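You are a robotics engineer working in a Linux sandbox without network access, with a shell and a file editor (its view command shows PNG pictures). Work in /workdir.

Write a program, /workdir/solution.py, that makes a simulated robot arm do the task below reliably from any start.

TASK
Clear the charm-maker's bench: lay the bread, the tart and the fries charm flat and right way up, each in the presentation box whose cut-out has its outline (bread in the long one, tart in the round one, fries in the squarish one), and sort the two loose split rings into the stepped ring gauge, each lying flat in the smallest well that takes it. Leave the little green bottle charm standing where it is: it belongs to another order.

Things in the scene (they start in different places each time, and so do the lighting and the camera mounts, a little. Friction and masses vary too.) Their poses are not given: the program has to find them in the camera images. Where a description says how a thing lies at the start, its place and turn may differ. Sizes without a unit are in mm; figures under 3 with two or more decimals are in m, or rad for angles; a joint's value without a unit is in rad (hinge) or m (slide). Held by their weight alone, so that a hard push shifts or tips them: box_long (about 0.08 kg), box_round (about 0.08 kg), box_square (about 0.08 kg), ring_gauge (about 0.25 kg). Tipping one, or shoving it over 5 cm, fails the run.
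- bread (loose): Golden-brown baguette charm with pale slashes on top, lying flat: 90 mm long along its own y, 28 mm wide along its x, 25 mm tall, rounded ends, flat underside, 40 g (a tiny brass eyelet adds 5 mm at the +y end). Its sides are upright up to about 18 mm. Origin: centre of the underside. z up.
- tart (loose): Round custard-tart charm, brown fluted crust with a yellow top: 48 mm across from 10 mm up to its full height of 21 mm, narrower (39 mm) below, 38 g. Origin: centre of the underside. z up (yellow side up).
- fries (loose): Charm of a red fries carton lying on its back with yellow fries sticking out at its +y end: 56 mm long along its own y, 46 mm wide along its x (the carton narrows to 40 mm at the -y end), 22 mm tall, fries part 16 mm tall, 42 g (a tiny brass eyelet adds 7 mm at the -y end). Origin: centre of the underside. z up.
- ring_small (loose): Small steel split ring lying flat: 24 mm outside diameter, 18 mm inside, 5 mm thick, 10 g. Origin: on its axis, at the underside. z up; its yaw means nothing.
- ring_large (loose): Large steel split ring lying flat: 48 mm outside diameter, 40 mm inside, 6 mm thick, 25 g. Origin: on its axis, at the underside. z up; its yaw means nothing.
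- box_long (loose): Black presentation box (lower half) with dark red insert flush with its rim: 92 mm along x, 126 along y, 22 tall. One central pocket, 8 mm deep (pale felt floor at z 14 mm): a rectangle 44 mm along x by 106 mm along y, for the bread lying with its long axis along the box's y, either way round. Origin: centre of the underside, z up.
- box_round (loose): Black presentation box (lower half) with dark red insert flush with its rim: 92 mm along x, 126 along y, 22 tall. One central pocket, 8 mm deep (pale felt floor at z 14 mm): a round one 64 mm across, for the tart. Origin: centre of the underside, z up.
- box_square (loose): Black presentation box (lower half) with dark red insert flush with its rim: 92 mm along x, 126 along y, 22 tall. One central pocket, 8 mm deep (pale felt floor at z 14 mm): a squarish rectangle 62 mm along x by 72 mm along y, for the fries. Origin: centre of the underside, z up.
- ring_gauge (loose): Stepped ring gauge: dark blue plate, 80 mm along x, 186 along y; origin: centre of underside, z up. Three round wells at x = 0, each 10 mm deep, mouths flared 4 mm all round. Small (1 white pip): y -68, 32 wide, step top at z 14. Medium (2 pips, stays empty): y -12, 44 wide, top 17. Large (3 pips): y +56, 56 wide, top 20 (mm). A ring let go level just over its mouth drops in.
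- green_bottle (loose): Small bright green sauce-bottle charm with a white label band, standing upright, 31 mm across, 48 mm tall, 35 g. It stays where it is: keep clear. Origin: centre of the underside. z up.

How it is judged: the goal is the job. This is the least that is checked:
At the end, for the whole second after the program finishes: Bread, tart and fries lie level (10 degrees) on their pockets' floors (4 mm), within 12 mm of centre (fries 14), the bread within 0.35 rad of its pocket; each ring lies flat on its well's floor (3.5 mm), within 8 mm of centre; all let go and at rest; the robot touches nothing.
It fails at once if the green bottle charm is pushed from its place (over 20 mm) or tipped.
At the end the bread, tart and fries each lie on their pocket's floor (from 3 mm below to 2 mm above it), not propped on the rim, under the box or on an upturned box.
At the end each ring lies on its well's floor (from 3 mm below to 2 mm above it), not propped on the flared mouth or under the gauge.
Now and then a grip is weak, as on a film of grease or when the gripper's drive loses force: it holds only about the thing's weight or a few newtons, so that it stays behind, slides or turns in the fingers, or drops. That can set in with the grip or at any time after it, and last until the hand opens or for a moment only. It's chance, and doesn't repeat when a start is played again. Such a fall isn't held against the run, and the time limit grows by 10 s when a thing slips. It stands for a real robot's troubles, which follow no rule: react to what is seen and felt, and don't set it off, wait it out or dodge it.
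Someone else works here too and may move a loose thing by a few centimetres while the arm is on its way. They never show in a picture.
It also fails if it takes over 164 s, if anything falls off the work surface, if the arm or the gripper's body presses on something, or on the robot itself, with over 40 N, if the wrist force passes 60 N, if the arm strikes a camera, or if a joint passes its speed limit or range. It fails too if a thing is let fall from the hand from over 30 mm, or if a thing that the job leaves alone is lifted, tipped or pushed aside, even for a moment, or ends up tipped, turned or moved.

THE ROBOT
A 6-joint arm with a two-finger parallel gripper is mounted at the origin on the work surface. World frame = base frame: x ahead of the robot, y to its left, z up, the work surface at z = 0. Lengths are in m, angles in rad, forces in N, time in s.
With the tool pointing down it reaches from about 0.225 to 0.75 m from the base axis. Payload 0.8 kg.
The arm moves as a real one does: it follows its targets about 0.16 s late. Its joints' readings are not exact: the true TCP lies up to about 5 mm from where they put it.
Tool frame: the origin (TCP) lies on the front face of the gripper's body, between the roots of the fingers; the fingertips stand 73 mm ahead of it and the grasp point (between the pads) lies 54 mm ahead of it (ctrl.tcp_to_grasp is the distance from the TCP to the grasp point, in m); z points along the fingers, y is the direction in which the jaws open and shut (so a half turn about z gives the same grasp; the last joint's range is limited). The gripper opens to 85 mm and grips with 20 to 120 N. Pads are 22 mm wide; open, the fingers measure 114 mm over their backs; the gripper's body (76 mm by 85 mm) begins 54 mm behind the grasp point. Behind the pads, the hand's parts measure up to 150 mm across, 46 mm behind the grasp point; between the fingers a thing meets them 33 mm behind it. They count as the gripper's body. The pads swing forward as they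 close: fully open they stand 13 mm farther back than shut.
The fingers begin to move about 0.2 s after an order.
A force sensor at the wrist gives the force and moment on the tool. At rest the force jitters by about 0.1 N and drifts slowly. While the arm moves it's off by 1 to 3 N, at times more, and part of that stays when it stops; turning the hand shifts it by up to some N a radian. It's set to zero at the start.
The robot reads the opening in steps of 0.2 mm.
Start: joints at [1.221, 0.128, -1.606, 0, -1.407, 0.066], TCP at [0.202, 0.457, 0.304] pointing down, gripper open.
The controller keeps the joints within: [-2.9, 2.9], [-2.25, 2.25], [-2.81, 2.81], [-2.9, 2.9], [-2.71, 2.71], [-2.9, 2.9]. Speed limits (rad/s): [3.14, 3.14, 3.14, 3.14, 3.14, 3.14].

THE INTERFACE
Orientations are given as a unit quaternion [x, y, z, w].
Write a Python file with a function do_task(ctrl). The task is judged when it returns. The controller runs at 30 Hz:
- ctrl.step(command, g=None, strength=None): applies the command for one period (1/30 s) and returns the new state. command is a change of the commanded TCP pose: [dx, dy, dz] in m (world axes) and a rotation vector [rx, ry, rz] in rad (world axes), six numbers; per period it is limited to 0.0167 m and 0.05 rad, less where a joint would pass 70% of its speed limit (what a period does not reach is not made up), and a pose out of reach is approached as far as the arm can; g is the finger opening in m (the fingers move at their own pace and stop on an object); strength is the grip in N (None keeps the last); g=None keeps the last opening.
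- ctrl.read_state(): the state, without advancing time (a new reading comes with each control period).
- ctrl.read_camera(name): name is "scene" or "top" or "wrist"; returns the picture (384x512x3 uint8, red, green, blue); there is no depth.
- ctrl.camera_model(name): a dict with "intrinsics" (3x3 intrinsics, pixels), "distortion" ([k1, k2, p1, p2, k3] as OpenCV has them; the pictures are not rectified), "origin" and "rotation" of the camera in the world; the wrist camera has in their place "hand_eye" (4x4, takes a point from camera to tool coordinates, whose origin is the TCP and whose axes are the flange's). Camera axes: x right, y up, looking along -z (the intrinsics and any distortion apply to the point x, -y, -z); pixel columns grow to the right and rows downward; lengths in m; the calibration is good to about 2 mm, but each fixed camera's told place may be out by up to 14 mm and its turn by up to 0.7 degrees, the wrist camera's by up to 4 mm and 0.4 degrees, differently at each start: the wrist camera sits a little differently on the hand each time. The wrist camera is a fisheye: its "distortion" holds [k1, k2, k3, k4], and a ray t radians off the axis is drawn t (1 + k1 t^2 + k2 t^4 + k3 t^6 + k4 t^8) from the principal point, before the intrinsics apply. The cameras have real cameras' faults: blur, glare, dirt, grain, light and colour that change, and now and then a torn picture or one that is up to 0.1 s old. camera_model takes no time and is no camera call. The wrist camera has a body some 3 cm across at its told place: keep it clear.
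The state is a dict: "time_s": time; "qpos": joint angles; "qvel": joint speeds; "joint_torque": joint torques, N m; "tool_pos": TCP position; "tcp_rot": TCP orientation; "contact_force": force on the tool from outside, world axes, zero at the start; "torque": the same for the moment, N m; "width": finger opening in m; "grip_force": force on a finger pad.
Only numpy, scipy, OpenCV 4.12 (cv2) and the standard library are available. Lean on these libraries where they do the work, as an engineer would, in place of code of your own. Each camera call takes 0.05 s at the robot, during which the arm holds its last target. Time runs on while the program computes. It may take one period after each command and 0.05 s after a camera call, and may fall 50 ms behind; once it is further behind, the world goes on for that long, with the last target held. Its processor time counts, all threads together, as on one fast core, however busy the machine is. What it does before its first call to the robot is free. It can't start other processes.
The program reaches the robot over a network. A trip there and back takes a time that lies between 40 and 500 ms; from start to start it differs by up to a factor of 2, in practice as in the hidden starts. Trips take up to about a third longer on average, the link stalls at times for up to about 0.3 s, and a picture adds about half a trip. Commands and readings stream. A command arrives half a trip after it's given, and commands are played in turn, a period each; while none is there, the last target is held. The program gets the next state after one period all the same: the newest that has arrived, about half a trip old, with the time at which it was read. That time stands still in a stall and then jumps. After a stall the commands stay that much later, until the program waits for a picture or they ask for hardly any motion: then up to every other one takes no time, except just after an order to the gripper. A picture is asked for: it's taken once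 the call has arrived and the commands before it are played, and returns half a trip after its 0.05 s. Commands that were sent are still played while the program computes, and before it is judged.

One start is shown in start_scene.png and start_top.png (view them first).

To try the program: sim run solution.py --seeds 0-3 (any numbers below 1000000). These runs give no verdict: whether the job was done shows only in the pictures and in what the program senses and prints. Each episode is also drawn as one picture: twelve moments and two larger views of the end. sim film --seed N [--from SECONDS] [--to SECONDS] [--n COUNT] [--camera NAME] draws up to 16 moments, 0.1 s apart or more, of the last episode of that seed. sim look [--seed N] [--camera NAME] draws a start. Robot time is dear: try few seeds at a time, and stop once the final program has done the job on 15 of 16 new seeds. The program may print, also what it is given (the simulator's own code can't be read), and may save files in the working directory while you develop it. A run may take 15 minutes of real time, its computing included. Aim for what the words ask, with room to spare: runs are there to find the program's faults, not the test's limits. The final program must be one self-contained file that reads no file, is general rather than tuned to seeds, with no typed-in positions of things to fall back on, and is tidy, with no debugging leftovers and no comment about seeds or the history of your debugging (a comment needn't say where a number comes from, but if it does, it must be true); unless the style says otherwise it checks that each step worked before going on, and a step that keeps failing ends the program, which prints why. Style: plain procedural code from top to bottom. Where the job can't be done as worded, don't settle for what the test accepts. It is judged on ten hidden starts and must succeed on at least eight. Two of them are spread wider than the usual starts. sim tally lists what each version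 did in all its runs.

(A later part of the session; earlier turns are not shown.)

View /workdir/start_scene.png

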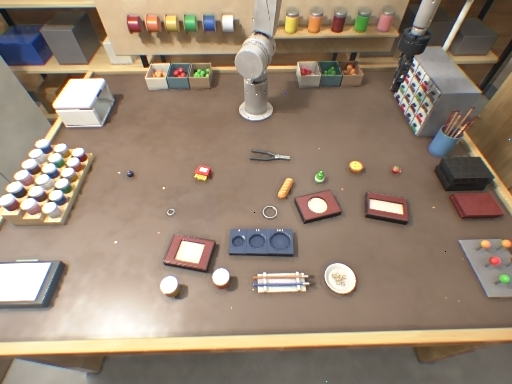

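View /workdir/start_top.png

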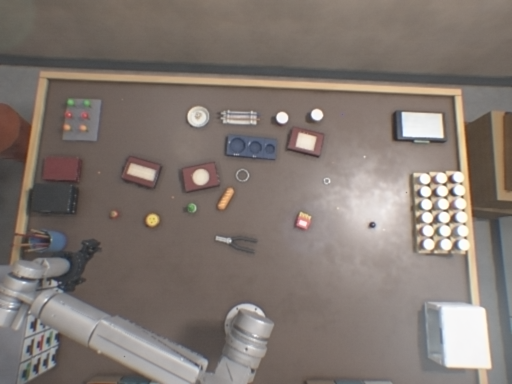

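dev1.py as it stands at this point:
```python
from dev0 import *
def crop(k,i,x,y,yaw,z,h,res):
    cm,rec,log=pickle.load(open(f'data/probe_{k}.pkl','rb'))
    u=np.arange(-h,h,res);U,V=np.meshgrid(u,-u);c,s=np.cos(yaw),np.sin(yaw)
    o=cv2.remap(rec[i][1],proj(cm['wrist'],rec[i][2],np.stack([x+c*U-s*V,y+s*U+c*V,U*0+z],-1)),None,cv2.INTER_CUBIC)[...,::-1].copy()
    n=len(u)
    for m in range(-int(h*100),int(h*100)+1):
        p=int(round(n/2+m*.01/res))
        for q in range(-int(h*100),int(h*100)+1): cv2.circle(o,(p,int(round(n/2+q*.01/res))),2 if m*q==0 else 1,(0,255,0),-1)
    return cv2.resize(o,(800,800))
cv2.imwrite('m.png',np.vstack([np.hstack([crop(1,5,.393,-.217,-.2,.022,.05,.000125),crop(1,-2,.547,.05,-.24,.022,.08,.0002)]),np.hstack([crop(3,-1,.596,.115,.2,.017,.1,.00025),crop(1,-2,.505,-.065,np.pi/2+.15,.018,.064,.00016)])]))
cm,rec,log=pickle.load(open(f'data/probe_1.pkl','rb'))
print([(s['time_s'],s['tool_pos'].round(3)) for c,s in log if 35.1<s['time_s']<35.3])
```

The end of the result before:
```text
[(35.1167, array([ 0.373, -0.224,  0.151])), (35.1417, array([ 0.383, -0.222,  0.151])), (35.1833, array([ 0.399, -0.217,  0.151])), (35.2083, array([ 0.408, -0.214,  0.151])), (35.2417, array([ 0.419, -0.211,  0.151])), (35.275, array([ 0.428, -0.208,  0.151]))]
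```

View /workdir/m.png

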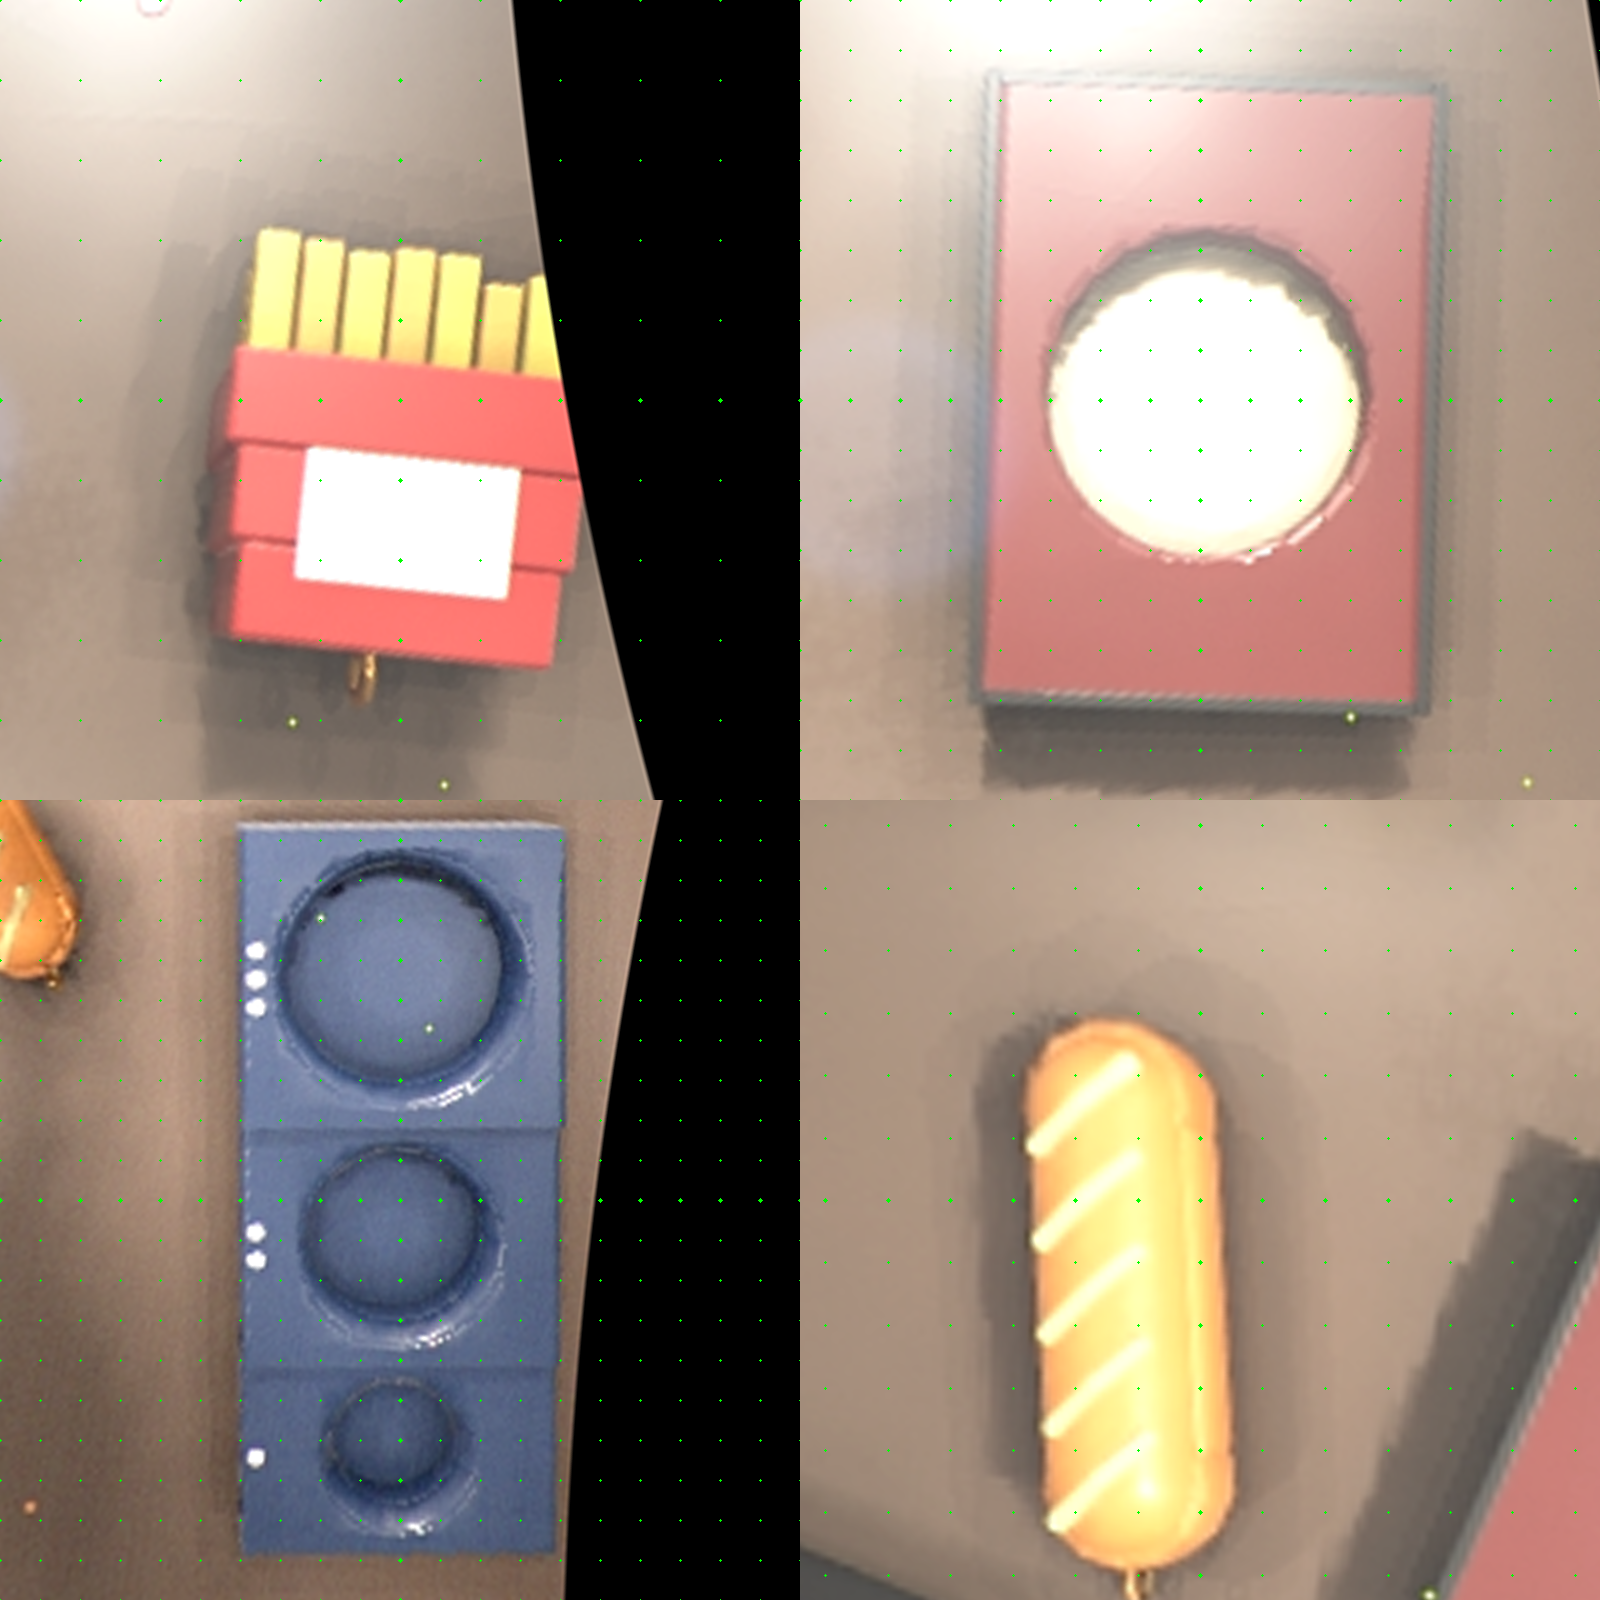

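```bash
cd /workdir; cat > solution.py <<'E'
"""Clear the charm-maker's bench: three charms into their boxes, two rings into the gauge.

Everything is found with the wrist camera: a template search in a picture rectified onto
the bench gives a rough pose, and a fit of the thing's edges makes it exact. The camera's
mount is calibrated from the first pictures; heights are found by touch.
A pose is (x, y, yaw). Shapes are written in mm, everything else is in m and rad.
"""
import cv2
import numpy as np
from scipy.ndimage import gaussian_filter1d
from scipy.optimize import least_squares
from scipy.spatial import cKDTree
from scipy.spatial.transform import Rotation

cv2.setNumThreads(1)
MM = 0.001

# ---------------------------------------------------------------- the job and the hand

# thing: its holder, its spot in the holder (x, y), the height of the floor there, the play
# around it (x, y), the width gripped, and the fingertips' height over its underside
JOBS = {
    "ring_large": dict(holder="ring_gauge", spot=(0, 0.056), floor=0.010,
                       play=(0.004, 0.004), width=0.048, tips=0.0008),
    "ring_small": dict(holder="ring_gauge", spot=(0, -0.068), floor=0.004,
                       play=(0.004, 0.004), width=0.024, tips=0.0008),
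    "tart": dict(holder="box_round", spot=(0, 0), floor=0.014,
                 play=(0.008, 0.008), width=0.048, tips=0.0105),
    "fries": dict(holder="box_square", spot=(0, 0), floor=0.014,
                  play=(0.008, 0.008), width=0.046, tips=0.0105),
    "bread": dict(holder="box_long", spot=(0, 0), floor=0.014,
                  play=(0.008, 0.008), width=0.028, tips=0.0105),
}
WELLS = ((-68, 32, 14), (-12, 44, 17), (56, 56, 20))      # y, width, top of its step (mm)
STEP_ENDS = (-93, -45, 18, 93)
POCKETS = {"box_long": (44, 106, 0), "box_round": (64, 64, 32), "box_square": (62, 72, 0)}
FRIES_SHIFT = 0.0025      # centres the fries together with their eyelet in the pocket

OPENINGS = (0.0, 0.020, 0.036, 0.050, 0.066, 0.085)
TIP_REACH = (0.0729, 0.0730, 0.0719, 0.0699, 0.0663, 0.0599)   # TCP to fingertips, measured
OPEN = 0.085
FINGER_THICKNESS = 0.0145
PAD_WIDTH = 0.022
GRIP = 25.0
TRAVEL_Z = 0.150          # TCP height at which the hand and its load clear everything
SURVEY_Z = 0.350
TOUCH_FORCE = 3.5
TOUCH_LEAD = 0.0018       # how far a command may run ahead of the arm when feeling for contact
GOOD_FIT = 0.6
TRIES = 4


class Failure(Exception):
    """A step keeps failing, so the job ends."""


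# ---------------------------------------------------------------- shapes

def rounded(width, length, radius=0.0, x=0.0, y=0.0):
    """Closed anticlockwise outline of a rectangle with rounded corners."""
    points = []
    for quarter, (sx, sy) in enumerate(((1, 1), (-1, 1), (-1, -1), (1, -1))):
        a = (quarter + np.linspace(0, 1, 13)) * np.pi / 2
        points += list(zip(x + sx * (width / 2 - radius) + radius * np.cos(a),
                           y + sy * (length / 2 - radius) + radius * np.sin(a)))
    return np.array(points + points[:1])


def circle(diameter, x=0.0, y=0.0):
    return rounded(diameter, diameter, diameter / 2, x, y)


def resample(line, spacing):
    """Evenly spaced points along a line, with their outward normals."""
    line = np.asarray(line, float)
    run = np.r_[0, np.cumsum(np.linalg.norm(np.diff(line, axis=0), axis=1))]
    count = max(int(run[-1] / spacing), 2)
    at = (np.arange(count) + 0.5) * run[-1] / count
    before, points, after = (np.c_[np.interp(at + d, run, line[:, 0]), np.interp(at + d, run, line[:, 1])]
                             for d in (-0.4, 0, 0.4))
    tangent = (after - before) / np.linalg.norm(after - before, axis=1, keepdims=True)
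    return points, tangent[:, ::-1] * (1, -1)


def edge(line, levels, colour, spacing=3.0, hole=False):
    """An edge inside which the RGB mix `colour` is higher than outside.

    `levels` are the (height, inset) slices that can form it, depending on the viewpoint."""
    points, normals = resample(line, spacing)
    slices = np.array([np.c_[points - inset * normals, np.full(len(points), z)] for z, inset in levels])
    return dict(slices=slices * MM, normals=normals, colour=np.array(colour, float), hole=hole)


def make_models():
    """Per thing: outline, height, plane of its top view, period of its yaw, paint and edges."""
    warm, red, blue, green, bright = (1, 0, -1), (1, -1, 0), (-1, 0, 1), (-0.5, 1, -0.5), (0.2, 0.5, 0.3)
    white, models = (250, 245, 235), {}
    for name, pocket in POCKETS.items():
        models[name] = dict(
            outline=rounded(92, 126), height=22, plane=22, period=np.pi, light=0.4,
            paint=[(rounded(92, 126), (65, 60, 60)), (rounded(87, 121), (165, 85, 90)), (rounded(*pocket), white)],
            edges=[edge(rounded(87, 121), [(22, 0)], red, 6),
                   edge(rounded(*pocket), [(14, 0), (22, 0)], bright, hole=True)])

    paint, edges = [(rounded(80, 186), (80, 100, 140))], []
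    for i, (y, width, top) in enumerate(WELLS):
        paint += [(circle(width + 6, y=y), (55, 70, 105)), (circle(width - 3, y=y), (80, 100, 140))]
        low, high = STEP_ENDS[i:i + 2]
        sides = [[(40, low), (40, high)], [(-40, high), (-40, low)]]
        sides += [[(-40, low), (40, low)]] * (i == 0) + [[(40, high), (-40, high)]] * (i == 2)
        edges += [edge(side, [(0, 0), (top, 0)], blue, 5) for side in sides]
        for pip in range(i + 1):
            dot = circle(4.6, -36, y + 7 * (pip - i / 2))
            paint.append((dot, white))
            edges.append(edge(dot, [(top, 0)], bright, 2.3))
    models["ring_gauge"] = dict(outline=rounded(80, 186), height=20, plane=17, period=2 * np.pi,
                                light=0.6, paint=paint, edges=edges)

    loaf = rounded(28, 90, 14)
    models["bread"] = dict(outline=loaf, height=25, plane=14, period=np.pi, light=0.1,
                           paint=[(loaf, (250, 180, 100))],
                           edges=[edge(loaf, [(0, 0.3), (17, 0.3), (22, 4)], warm)])
    models["tart"] = dict(outline=circle(48), height=21, plane=17, period=0, light=0.1,
                          paint=[(circle(48), (240, 180, 105)), (circle(38), (255, 220, 120))],
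                          edges=[edge(circle(47), [(0, 4), (10, 0), (20, 0)], warm)])
    side = [(20, -28), (20, -16), (21.5, -16), (21.5, -4), (23, -4), (23, 8)]
    carton = [(-x, y) for x, y in side[::-1]] + side
    sticks, label = [(20, 8), (20, 25), (-20, 25), (-20, 8)], rounded(27, 16, y=-12)
    models["fries"] = dict(outline=rounded(46, 56), height=22, plane=19, period=2 * np.pi, light=0.1,
                           paint=[(sticks, (240, 215, 120)), (carton, (245, 100, 100)), (label, white)],
                           edges=[edge(carton, [(0, 0), (22, 0)], red),
                                  edge([(20, 8), (-20, 8)], [(22, 0)], red),
                                  edge(sticks[:2], [(2, 0), (16, 0)], warm),
                                  edge(sticks[2:], [(2, 0), (16, 0)], warm),
                                  edge(label, [(22, 0)], (-1, 1, 0))])
    for name, outer, inner, top in (("ring_small", 24, 18, 5), ("ring_large", 48, 40, 6)):
        models[name] = dict(
            outline=circle(outer), height=top, plane=top, period=0, light=1.5,
            paint=[(circle(outer + 3), (135, 115, 100)), (circle(outer), (235, 225, 220)),
                   (circle(inner), (135, 115, 100)), (circle(inner - 3), BENCH_COLOUR)],
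            edges=[edge(circle(outer), [(top - 0.5, 0)], bright, outer / 10),
                   edge(circle(inner), [(top - 0.5, 0)], np.negative(bright), outer / 10)])
    models["green_bottle"] = dict(outline=circle(31), height=48, plane=28, period=0, light=0.0,
                                  paint=[(circle(26), (90, 200, 80))],
                                  edges=[edge(circle(27), [(24, 0)], green)])
    return models


BENCH_COLOUR = (170, 148, 132)
MODELS = make_models()


def turn(points, yaw):
    """Plane points turned about the origin."""
    c, s = np.cos(yaw), np.sin(yaw)
    return np.asarray(points) @ np.array([[c, s], [-s, c]])


def to_world(pose, points):
    return turn(points, pose[2]) + pose[:2]


def to_local(pose, points):
    return turn(np.asarray(points) - pose[:2], -pose[2])


def wrap(angle, period=2 * np.pi):
    return (angle + period / 2) % period - period / 2


def distance(a, b):
    return float(np.hypot(a[0] - b[0], a[1] - b[1]))


# ---------------------------------------------------------------- camera geometry

def camera_pose(robot, state, mount):
    """Camera position and axes (x right, y down, z ahead) in the world.

    `mount` holds the corrections: the camera's shift and turn on the hand, and the hand's
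    lean along and across the arm."""
    hand_eye, tool = robot["camera"]["hand_eye"], Rotation.from_quat(state["tcp_rot"])
    tips = np.array([0, 0, TIP_REACH[0]])
    bearing = np.arctan2(state["tool_pos"][1], state["tool_pos"][0])
    leaning = Rotation.from_rotvec([*turn(mount[6:], bearing), 0]) * tool
    origin = state["tool_pos"] + tool.apply(tips) + leaning.apply(hand_eye[:3, 3] + mount[:3] - tips)
    return origin, (leaning * Rotation.from_rotvec(mount[3:6])).as_matrix() @ hand_eye[:3, :3] * (1, -1, -1)


def project(view, points):
    """Pixels of world points."""
    rays = ((points - view["origin"]) @ view["axes"]).reshape(-1, 1, 3)
    flat = rays[..., :2] / np.maximum(rays[..., 2:], 0.01)
    pixels = cv2.fisheye.distortPoints(flat, view["intrinsics"], view["distortion"])
    return pixels.reshape(points.shape[:-1] + (2,)).astype(np.float32)


def make_view(robot, image, state, held=None):
    """A picture with its geometry and a mask of what the hand and its load leave free."""
    origin, axes = camera_pose(robot, state, robot["mount"])
    view = dict(image=image.astype(np.float32), state=state, origin=origin, axes=axes,
                intrinsics=robot["camera"]["intrinsics"], distortion=robot["camera"]["distortion"])
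    half, tip = state["width"] / 2, tip_reach(state["width"])
    slabs = ((0.014, half - 0.003, tip + 0.002), (0.014, half + 0.014, tip + 0.002),
             (0.022, half - 0.010, tip - 0.035), (0.024, 0.078, tip - 0.045), (0.040, 0.078, -0.010),
             (0.040, 0.0, -0.010))
    parts = [[(sx * x, sy * y, z) for x, y, z in slabs for sx in (-1, 1)] for sy in (-1, 1)]
    if held:
        model, underside = MODELS[held], tip + JOBS[held]["tips"]
        parts.append([(y * 1.15 * MM, x * 1.15 * MM, z) for x, y in model["outline"]
                      for z in (underside, underside - model["height"] * MM)])
    free = np.zeros(image.shape[:2], np.uint8)
    free[2:270, 2:-2] = 1
    for part in parts:
        pixels = project(view, Rotation.from_quat(state["tcp_rot"]).apply(part) + state["tool_pos"])
        cv2.fillConvexPoly(free, cv2.convexHull(pixels.astype(np.int32)), 0)
    view["free"] = free
    return view


def sample(view, points):
    """Colours at a 2-D array of world points, and whether each point is in sight."""
    pixels = project(view, points)
    return (cv2.remap(view["image"], pixels, None, cv2.INTER_LINEAR),
            cv2.remap(view["free"], pixels, None, cv2.INTER_NEAREST) > 0)


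def plane_grid(centre, half, z, step):
    """World points on a level square; columns run along x and rows along y."""
    ticks = np.arange(-half, half + step / 2, step)
    x, y = np.meshgrid(centre[0] + ticks, centre[1] + ticks)
    return np.dstack([x, y, np.full_like(x, z)])


# ---------------------------------------------------------------- finding things in a picture

def features(rgb, light):
    """Two colour differences, which glare leaves much as they are, and weighted brightness."""
    mix = np.array([[1, -1, 0], [0, 1, -1], [light / 3] * 3], np.float32)
    return cv2.transform(rgb.astype(np.float32), mix)


def make_templates(model):
    """The thing's top view on the bench at each yaw: (yaw, features, mask)."""
    size = np.linalg.norm(model["outline"], axis=1).max()
    step = model["step"] = 1.5 if size < 25 else 2.5 if size < 50 else 4.0
    templates = []
    for yaw in np.arange(0, model["period"] or 0.1, np.pi / 15):
        half = np.ceil((np.abs(turn(model["outline"], yaw)).max(axis=0) + 6) / step)
        cells = (2 * half + 1).astype(int)
        canvas = np.full((cells[1] * 8, cells[0] * 8, 3), BENCH_COLOUR, np.uint8)
        mask = np.zeros(canvas.shape[:2], np.uint8)
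        for line, colour in model["paint"] + [(model["outline"], None)]:
            corners = np.round((turn(line, yaw) / step + half) * 8 + 3.5).astype(np.int32)
            if colour:
                cv2.fillPoly(canvas, [corners], colour)
        cv2.polylines(cv2.fillPoly(mask, [corners], 1), [corners], True, 1, int(10 / step * 8))
        canvas, mask = (cv2.resize(a.astype(np.float32), tuple(cells), interpolation=cv2.INTER_AREA)
                        for a in (canvas, mask))
        picture, mask = features(cv2.GaussianBlur(canvas, (0, 0), 0.6), model["light"]), np.round(mask)
        picture = (picture - picture[mask > 0].mean(axis=0)) * mask[..., None]
        templates.append((yaw, picture / np.linalg.norm(picture), mask))
    return templates


TEMPLATES = {name: make_templates(model) for name, model in MODELS.items()}


def match(view, name, centre, radius, floor, count):
    """The best `count` template matches within `radius` of `centre`: (likeness, pose)."""
    model = MODELS[name]
    step = model["step"] * MM
    border = max(max(mask.shape) for _, _, mask in TEMPLATES[name]) // 2
    grid = plane_grid(centre, radius + border * step, floor + model["plane"] * MM, step)
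    rgb, seen = sample(view, grid)
    if not seen.any():
        return []
    rgb[~seen] = np.median(rgb[seen][::7], axis=0)
    picture = features(rgb, model["light"])
    picture -= picture.mean(axis=(0, 1))
    planes, power = cv2.split(picture), (picture ** 2).sum(axis=2)
    scores = []
    for _, template, mask in TEMPLATES[name]:
        sums = [cv2.filter2D(plane, -1, mask) for plane in planes]
        spread = cv2.filter2D(power, -1, mask) - sum(s * s for s in sums) / mask.sum()
        product = sum(cv2.filter2D(plane, -1, t) for plane, t in zip(planes, cv2.split(template)))
        scores.append(product / np.sqrt(np.maximum(spread, 0) + 50 * mask.sum()))
    scores = np.array(scores)
    best = scores.max(axis=0) * (np.linalg.norm(grid[..., :2] - centre[:2], axis=2) <= radius)
    found = []
    for _ in range(count):
        _, likeness, _, (col, row) = cv2.minMaxLoc(best)
        if likeness > 0.3:
            found.append((likeness, np.array([*grid[row, col, :2], TEMPLATES[name][scores[:, row, col].argmax()][0]])))
            cv2.circle(best, (col, row), int(0.02 / step), 0, -1)
    return found


def edge_profiles(view, model, pose, floor, offsets):
    """For each edge point in sight: its place and normal, and the colour's fall across it."""
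    points, normals, colours = [], [], []
    for line in model["edges"]:
        slices = np.dstack([to_world(pose, line["slices"][..., :2]), line["slices"][..., 2] + floor])
        normal, rays = turn(line["normals"], pose[2]), slices - view["origin"]
        outward = (rays[..., :2] * normal).sum(axis=2) / -rays[..., 2]
        level = outward.argmin(axis=0) if line["hole"] else outward.argmax(axis=0)
        points.append(slices[level, np.arange(len(level))])
        normals.append(normal)
        colours.append(np.tile(line["colour"], (len(level), 1)))
    points, normals, colours = np.vstack(points), np.vstack(normals), np.vstack(colours)
    across = points[:, None] + offsets[:, None] * np.c_[normals, np.zeros(len(normals))][:, None]
    along = np.c_[-normals[:, 1], normals[:, 0], np.zeros(len(normals))][:, None] * 0.8 * MM
    strips = [sample(view, across + k * along) for k in (-1, 0, 1)]
    profile = (sum(rgb for rgb, _ in strips) / 3 * colours[:, None]).sum(axis=2)
    fall, seen = -gaussian_filter1d(profile, 1.5, axis=1, order=1), strips[1][1]
    fall[~cv2.erode(seen.astype(np.uint8), np.ones((1, 7))).astype(bool)] = 0
    in_sight = seen[:, np.abs(offsets) < 2.1 * MM].all(axis=1)
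    return points[in_sight, :2], normals[in_sight], fall[in_sight], in_sight.mean()


def fit_edges(view, name, pose, floor):
    """Refine a rough pose on the thing's edges; returns it with the share of edges that agree."""
    model, pose, offsets = MODELS[name], np.array(pose, float), np.arange(-32, 33) * 0.5 * MM
    for stage in range(3):
        points, normals, fall, in_sight = edge_profiles(view, model, pose, floor, offsets)
        if in_sight < 0.45:
            return pose, 0.0
        arms = points - pose[:2]
        motion = np.c_[normals, (arms[:, 0] * normals[:, 1] - arms[:, 1] * normals[:, 0]) * bool(model["period"])]
        rows = np.arange(len(points))
        if stage == 0:
            shifts, turns = np.arange(-5, 6) * MM, np.arange(-8, 9) * 0.02 if model["period"] else [0]
            trials = np.array(np.meshgrid(shifts, shifts, turns)).reshape(3, -1).T
            columns = np.clip(np.round(trials @ motion.T / (0.5 * MM)).astype(int) + 32, 0, 64)
            strength = np.maximum(fall, 0) / (np.abs(fall).max(axis=1, keepdims=True) + 2)
            pose += trials[strength[rows, columns].sum(axis=1).argmax()]
            continue
        peak = 27 + fall[:, 27:38].argmax(axis=1)
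        left, top, right = (fall[rows, peak + k] for k in (-1, 0, 1))
        sharp = (top > 2.0) & (top >= left) & (top >= right)
        if sharp.sum() < 8:
            return pose, 0.0
        error = offsets[peak] + 0.25 * MM * (right - left) / np.maximum(2 * top - left - right, 1e-6)
        change = least_squares(lambda d: np.r_[motion[sharp] @ d - error[sharp], 0.05 * d[:2], 0.002 * d[2]] / MM,
                               np.zeros(3), loss="cauchy", f_scale=0.7, x_scale=(MM, MM, 0.02), max_nfev=6).x
        pose += change
    pixel = np.linalg.norm(view["origin"] - (*pose[:2], floor)) / view["intrinsics"][0, 0]
    return pose, float(np.mean(sharp & (np.abs(motion @ change - error) < 0.6 * MM + 0.6 * pixel)))


def detect(view, name, centre, radius, floor=0.0, count=1):
    """Sightings of a thing near `centre`, best first."""
    sightings = []
    for likeness, rough in match(view, name, centre, radius, floor, count):
        pose, fit = fit_edges(view, name, rough, floor)
        sightings.append(dict(name=name, view=view, pose=pose, fit=fit, likeness=likeness, score=fit * likeness))
    return sorted(sightings, key=lambda s: -s["score"])


def tip_reach(width):
    """How far the fingertips stand ahead of the TCP at this opening."""
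    return float(np.interp(width, OPENINGS, TIP_REACH))
E
cat > dev2.py <<'E'
import pickle,time,sys
from solution import *
np.set_printoptions(precision=1,suppress=True)
def draw(im,view,s,floor=0):
    for l in MODELS[s['name']]['edges']:
        sl=l['slices'][-1]; P=np.c_[to_world(s['pose'],sl[:,:2]),sl[:,2]+floor]
        for p in project(view,P): cv2.circle(im,tuple((p*2+.5).round().astype(int)),1,(0,255,0) if s['fit']>.6 else (255,0,255),-1)
if __name__=='__main__':
  tiles=[]
  for k in range(4):
    cm,rec,log=pickle.load(open(f'data/probe_{k}.pkl','rb'))
    robot=dict(camera=cm['wrist'],mount=np.zeros(8))
    W=[r for r in rec if r[0]=='wrist']; W=W[1:9] if k==0 else W[:4]+W[-3:]
    for r in W:
        t=time.time();v=make_view(robot,r[1],r[2]); im=cv2.resize(r[1][...,::-1],None,fx=2,fy=2); out=''
        for n in MODELS:
            ss=detect(v,n,v['origin'],.3,count=2)
            out+=f' {n[-5:]}:'+'/'.join(f"{s['likeness']*100:.0f},{s['fit']*100:.0f}" for s in ss)
            if ss and ss[0]['score']>.25: draw(im,v,ss[0])
        cv2.drawContours(im,[c*2 for c in cv2.findContours(v['free'],0,2)[0]],-1,(255,0,0),1)
        print(k,f'{time.time()-t:.2f}',out); tiles.append(im[:560])
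  for j in range(0,len(tiles)-7,8): cv2.imwrite(f'm{j//8}.png',np.vstack([np.hstack(tiles[i:i+2]) for i in range(j,j+8,2)]))
E
OMP_NUM_THREADS=1 python3 dev2.py
```

```text
0 2.70  _long:39,29/37,0 round:40,39 quare:38,38/35,0 gauge:57,94/47,48 bread:58,44/49,0 tart:38,33/35,35 fries:72,81/60,57 small: large:73,100/42,65 ottle:91,82/53,32
0 2.64  _long:50,42/42,17 round:77,64/50,0 quare:86,99/42,58 gauge: bread:45,53/45,36 tart:40,37/45,31 fries:77,80/63,60 small:74,100 large:80,100 ottle:54,46/51,39
0 2.68  _long:73,98/56,50 round:78,57/46,23 quare:88,88/49,38 gauge: bread:43,50/51,23 tart:87,90 fries:47,30/45,20 small:85,100 large:78,100 ottle:44,39/43,36
0 2.75  _long:64,96/48,42 round:73,50/47,28 quare:83,75/50,41 gauge: bread:41,50/39,49 tart:77,98 fries:45,24/49,19 small:84,100 large:74,100 ottle:51,44/44,46
0 2.71  _long:49,41/44,30 round:74,59/43,24 quare:82,89/40,0 gauge: bread:40,50/39,47 tart:43,33/35,35 fries:69,80/58,49 small:72,100/31,22 large:66,100/30,0 ottle:48,46/46,39
0 2.77  _long:52,43/45,28 round:85,99/37,16 quare:70,55/39,0 gauge: bread:62,58/41,27 tart:47,37/48,24 fries:90,87/67,48 small:30,24 large:82,100 ottle:53,43/46,36
0 2.80  _long:49,43/50,40 round:82,93/77,63 quare:84,95/68,54 gauge: bread:42,56/47,39 tart:30,0 fries:50,28/48,17 small:78,100/34,26 large:79,100 ottle:45,36/40,29
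0 2.85  _long:44,33/45,0 round:65,55/43,0 quare:64,41/38,0 gauge:57,76/57,29 bread:52,100/45,36 tart:42,24/40,24 fries:74,76/62,47 small: large:70,100/38,54 ottle:82,82/53,50
1 2.78  _long:51,46/51,41 round:87,98/75,65 quare:85,94/72,58 gauge: bread:41,61/43,51 tart:59,80 fries:48,37/50,23 small:85,100/31,28 large:58,100 ottle:41,36/45,29
1 2.75  _long:82,96/62,48 round:89,97/54,55 quare:60,87/73,59 gauge: bread:41,59/41,39 tart:49,41/51,24 fries:48,19/45,17 small:70,100 large: ottle:54,57/49,61
1 2.75  _long:86,98/65,68 round:65,85/52,56 quare:55,51/51,44 gauge:57,99/44,46 bread:47,63/41,43 tart:43,41/41,33 fries:88,70/64,54 small: large: ottle:81,79/52,39
1 2.82  _long:84,97/65,51 round:51,54/44,18 quare:50,44/34,32 gauge:59,99/47,44 bread:43,46/47,34 tart:35,29/34,0 fries:88,92/69,53 small: large:34,51 ottle:95,89/52,43
1 2.78  _long:71,97/54,47 round:45,49/46,26 quare:46,41/47,39 gauge:55,100/43,60 bread:47,63/41,0 tart:39,20 fries:50,17/49,17 small: large: ottle:41,29/41,29
1 2.83  _long:72,90/57,59 round:74,75/47,47 quare:59,51/46,38 gauge:34,0/33,0 bread:45,57/40,47 tart:69,53/47,20 fries:51,28/55,0 small:70,100 large: ottle:56,58/45,36
1 2.83  _long:50,43/47,29 round:86,97/56,63 quare:59,83/69,54 gauge: bread:39,54/59,26 tart:63,96/53,33 fries:54,31/54,19 small:76,100/31,41 large:58,100 ottle:38,32/38,29
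2 2.91  _long:82,91/62,55 round:79,62/50,58 quare:90,91/48,51 gauge:30,17 bread:72,83/52,60 tart:41,37/41,37 fries:92,88/64,49 small:86,100 large:70,98 ottle:53,57/44,39
2 2.84  _long:80,92/61,53 round:84,100/76,62 quare:87,80/70,68 gauge: bread:42,41/42,41 tart:44,96/39,37 fries:71,63/51,17 small:81,100 large:66,100 ottle:47,54/48,46
2 2.84  _long:64,70/49,59 round:84,100/45,28 quare:70,65/38,13 gauge:59,76/48,47 bread:61,97/45,0 tart:41,33/44,24 fries:67,84/48,20 small:82,100 large: ottle:72,82/48,46
2 2.97  _long:46,64/45,7 round:78,99/36,0 quare:65,60/38,5 gauge:52,49/57,35 bread:76,99/56,64 tart:45,71/38,35 fries:50,19/49,19 small: large: ottle:93,86/42,0
2 2.95  _long:46,49/41,37 round:78,70/35,28 quare:67,55/39,10 gauge:39,25/37,21 bread:56,67/48,0 tart:38,40/31,33 fries:50,34/47,34 small: large: ottle:53,92/36,42
2 3.03  _long:76,80/56,55 round:75,83/46,27 quare:59,42/46,37 gauge:46,24/41,0 bread:54,81/45,0 tart:35,84/31,0 fries:70,76/58,49 small:83,100 large:53,100 ottle:53,50/48,39
2 2.92  _long:66,87/51,37 round:77,99/75,53 quare:85,63/62,60 gauge: bread:49,100/43,51 tart:37,33 fries:52,46/51,0 small:81,100 large: ottle:56,32/44,32
3 3.05  _long:84,98/63,57 round:50,56/46,20 quare:49,44/38,25 gauge:74,97/47,43 bread:48,100/47,37 tart:45,37/45,27 fries:84,91/68,54 small: large:34,56 ottle:93,93/56,50
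3 3.16  _long:76,88/59,63 round:80,99/47,19 quare:63,54/48,43 gauge:61,96/41,44 bread:47,42/47,37 tart:37,31/39,20 fries:84,82/65,56 small: large:77,100/31,47 ottle:81,86/53,39
3 3.13  _long:53,41/46,25 round:75,97/81,63 quare:86,97/62,50 gauge:47,97/41,43 bread:46,48/47,40 tart:44,80/40,45 fries:74,71/49,58 small:78,100 large:77,100/35,56 ottle:48,61/45,57
3 2.88  _long:55,43/47,26 round:76,92/81,65 quare:89,98/61,48 gauge: bread:39,62/39,57 tart:63,100 fries:48,25/55,19 small:71,100 large:79,100 ottle:48,61/44,39
3 2.85  _long:43,35/40,18 round:76,54/41,0 quare:76,95/48,0 gauge: bread:40,38/39,0 tart:31,46 fries:47,58/47,26 small:71,100 large:69,100/40,56 ottle:42,46/42,36
3 2.95  _long:36,0/35,0 round:52,100/30,12 quare:42,53/34,10 gauge:50,93/43,55 bread:49,63/47,33 tart:38,33/35,27 fries:50,73/48,16 small:59,100 large:71,100/34,53 ottle:78,79/51,0
3 3.05  _long:71,80/54,57 round:45,55/46,16 quare:46,44/50,22 gauge:71,89/46,51 bread:57,64/50,34 tart:43,36/37,29 fries:51,44/45,48 small:34,35 large:41,96/31,42 ottle:57,64/42,0
```

View /workdir/m1.png

```bash
cd /workdir; cat > dev3.py <<'E'
from dev2 import *
tiles=[]
for k,i in ((0,3),(1,3),(2,2),(3,2)):
    cm,rec,log=pickle.load(open(f'data/probe_{k}.pkl','rb'))
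    robot=dict(camera=cm['wrist'],mount=np.zeros(8)); r=rec[i]
    v=make_view(robot,r[1],r[2]); rgb,seen=sample(v,plane_grid(v['origin']+[.04,0,0],.3,.014,.0015))
    f=features(rgb,1)
    tiles.append(np.hstack([rgb[...,::-1]]+[np.dstack([np.clip(x,0,255)]*3) for x in (128+f[...,0],128+f[...,1],128+f[...,0]+f[...,1])]).astype('u1'))
cv2.imwrite('m.png',np.vstack(tiles))
E
python3 dev3.py
```

View /workdir/m.png

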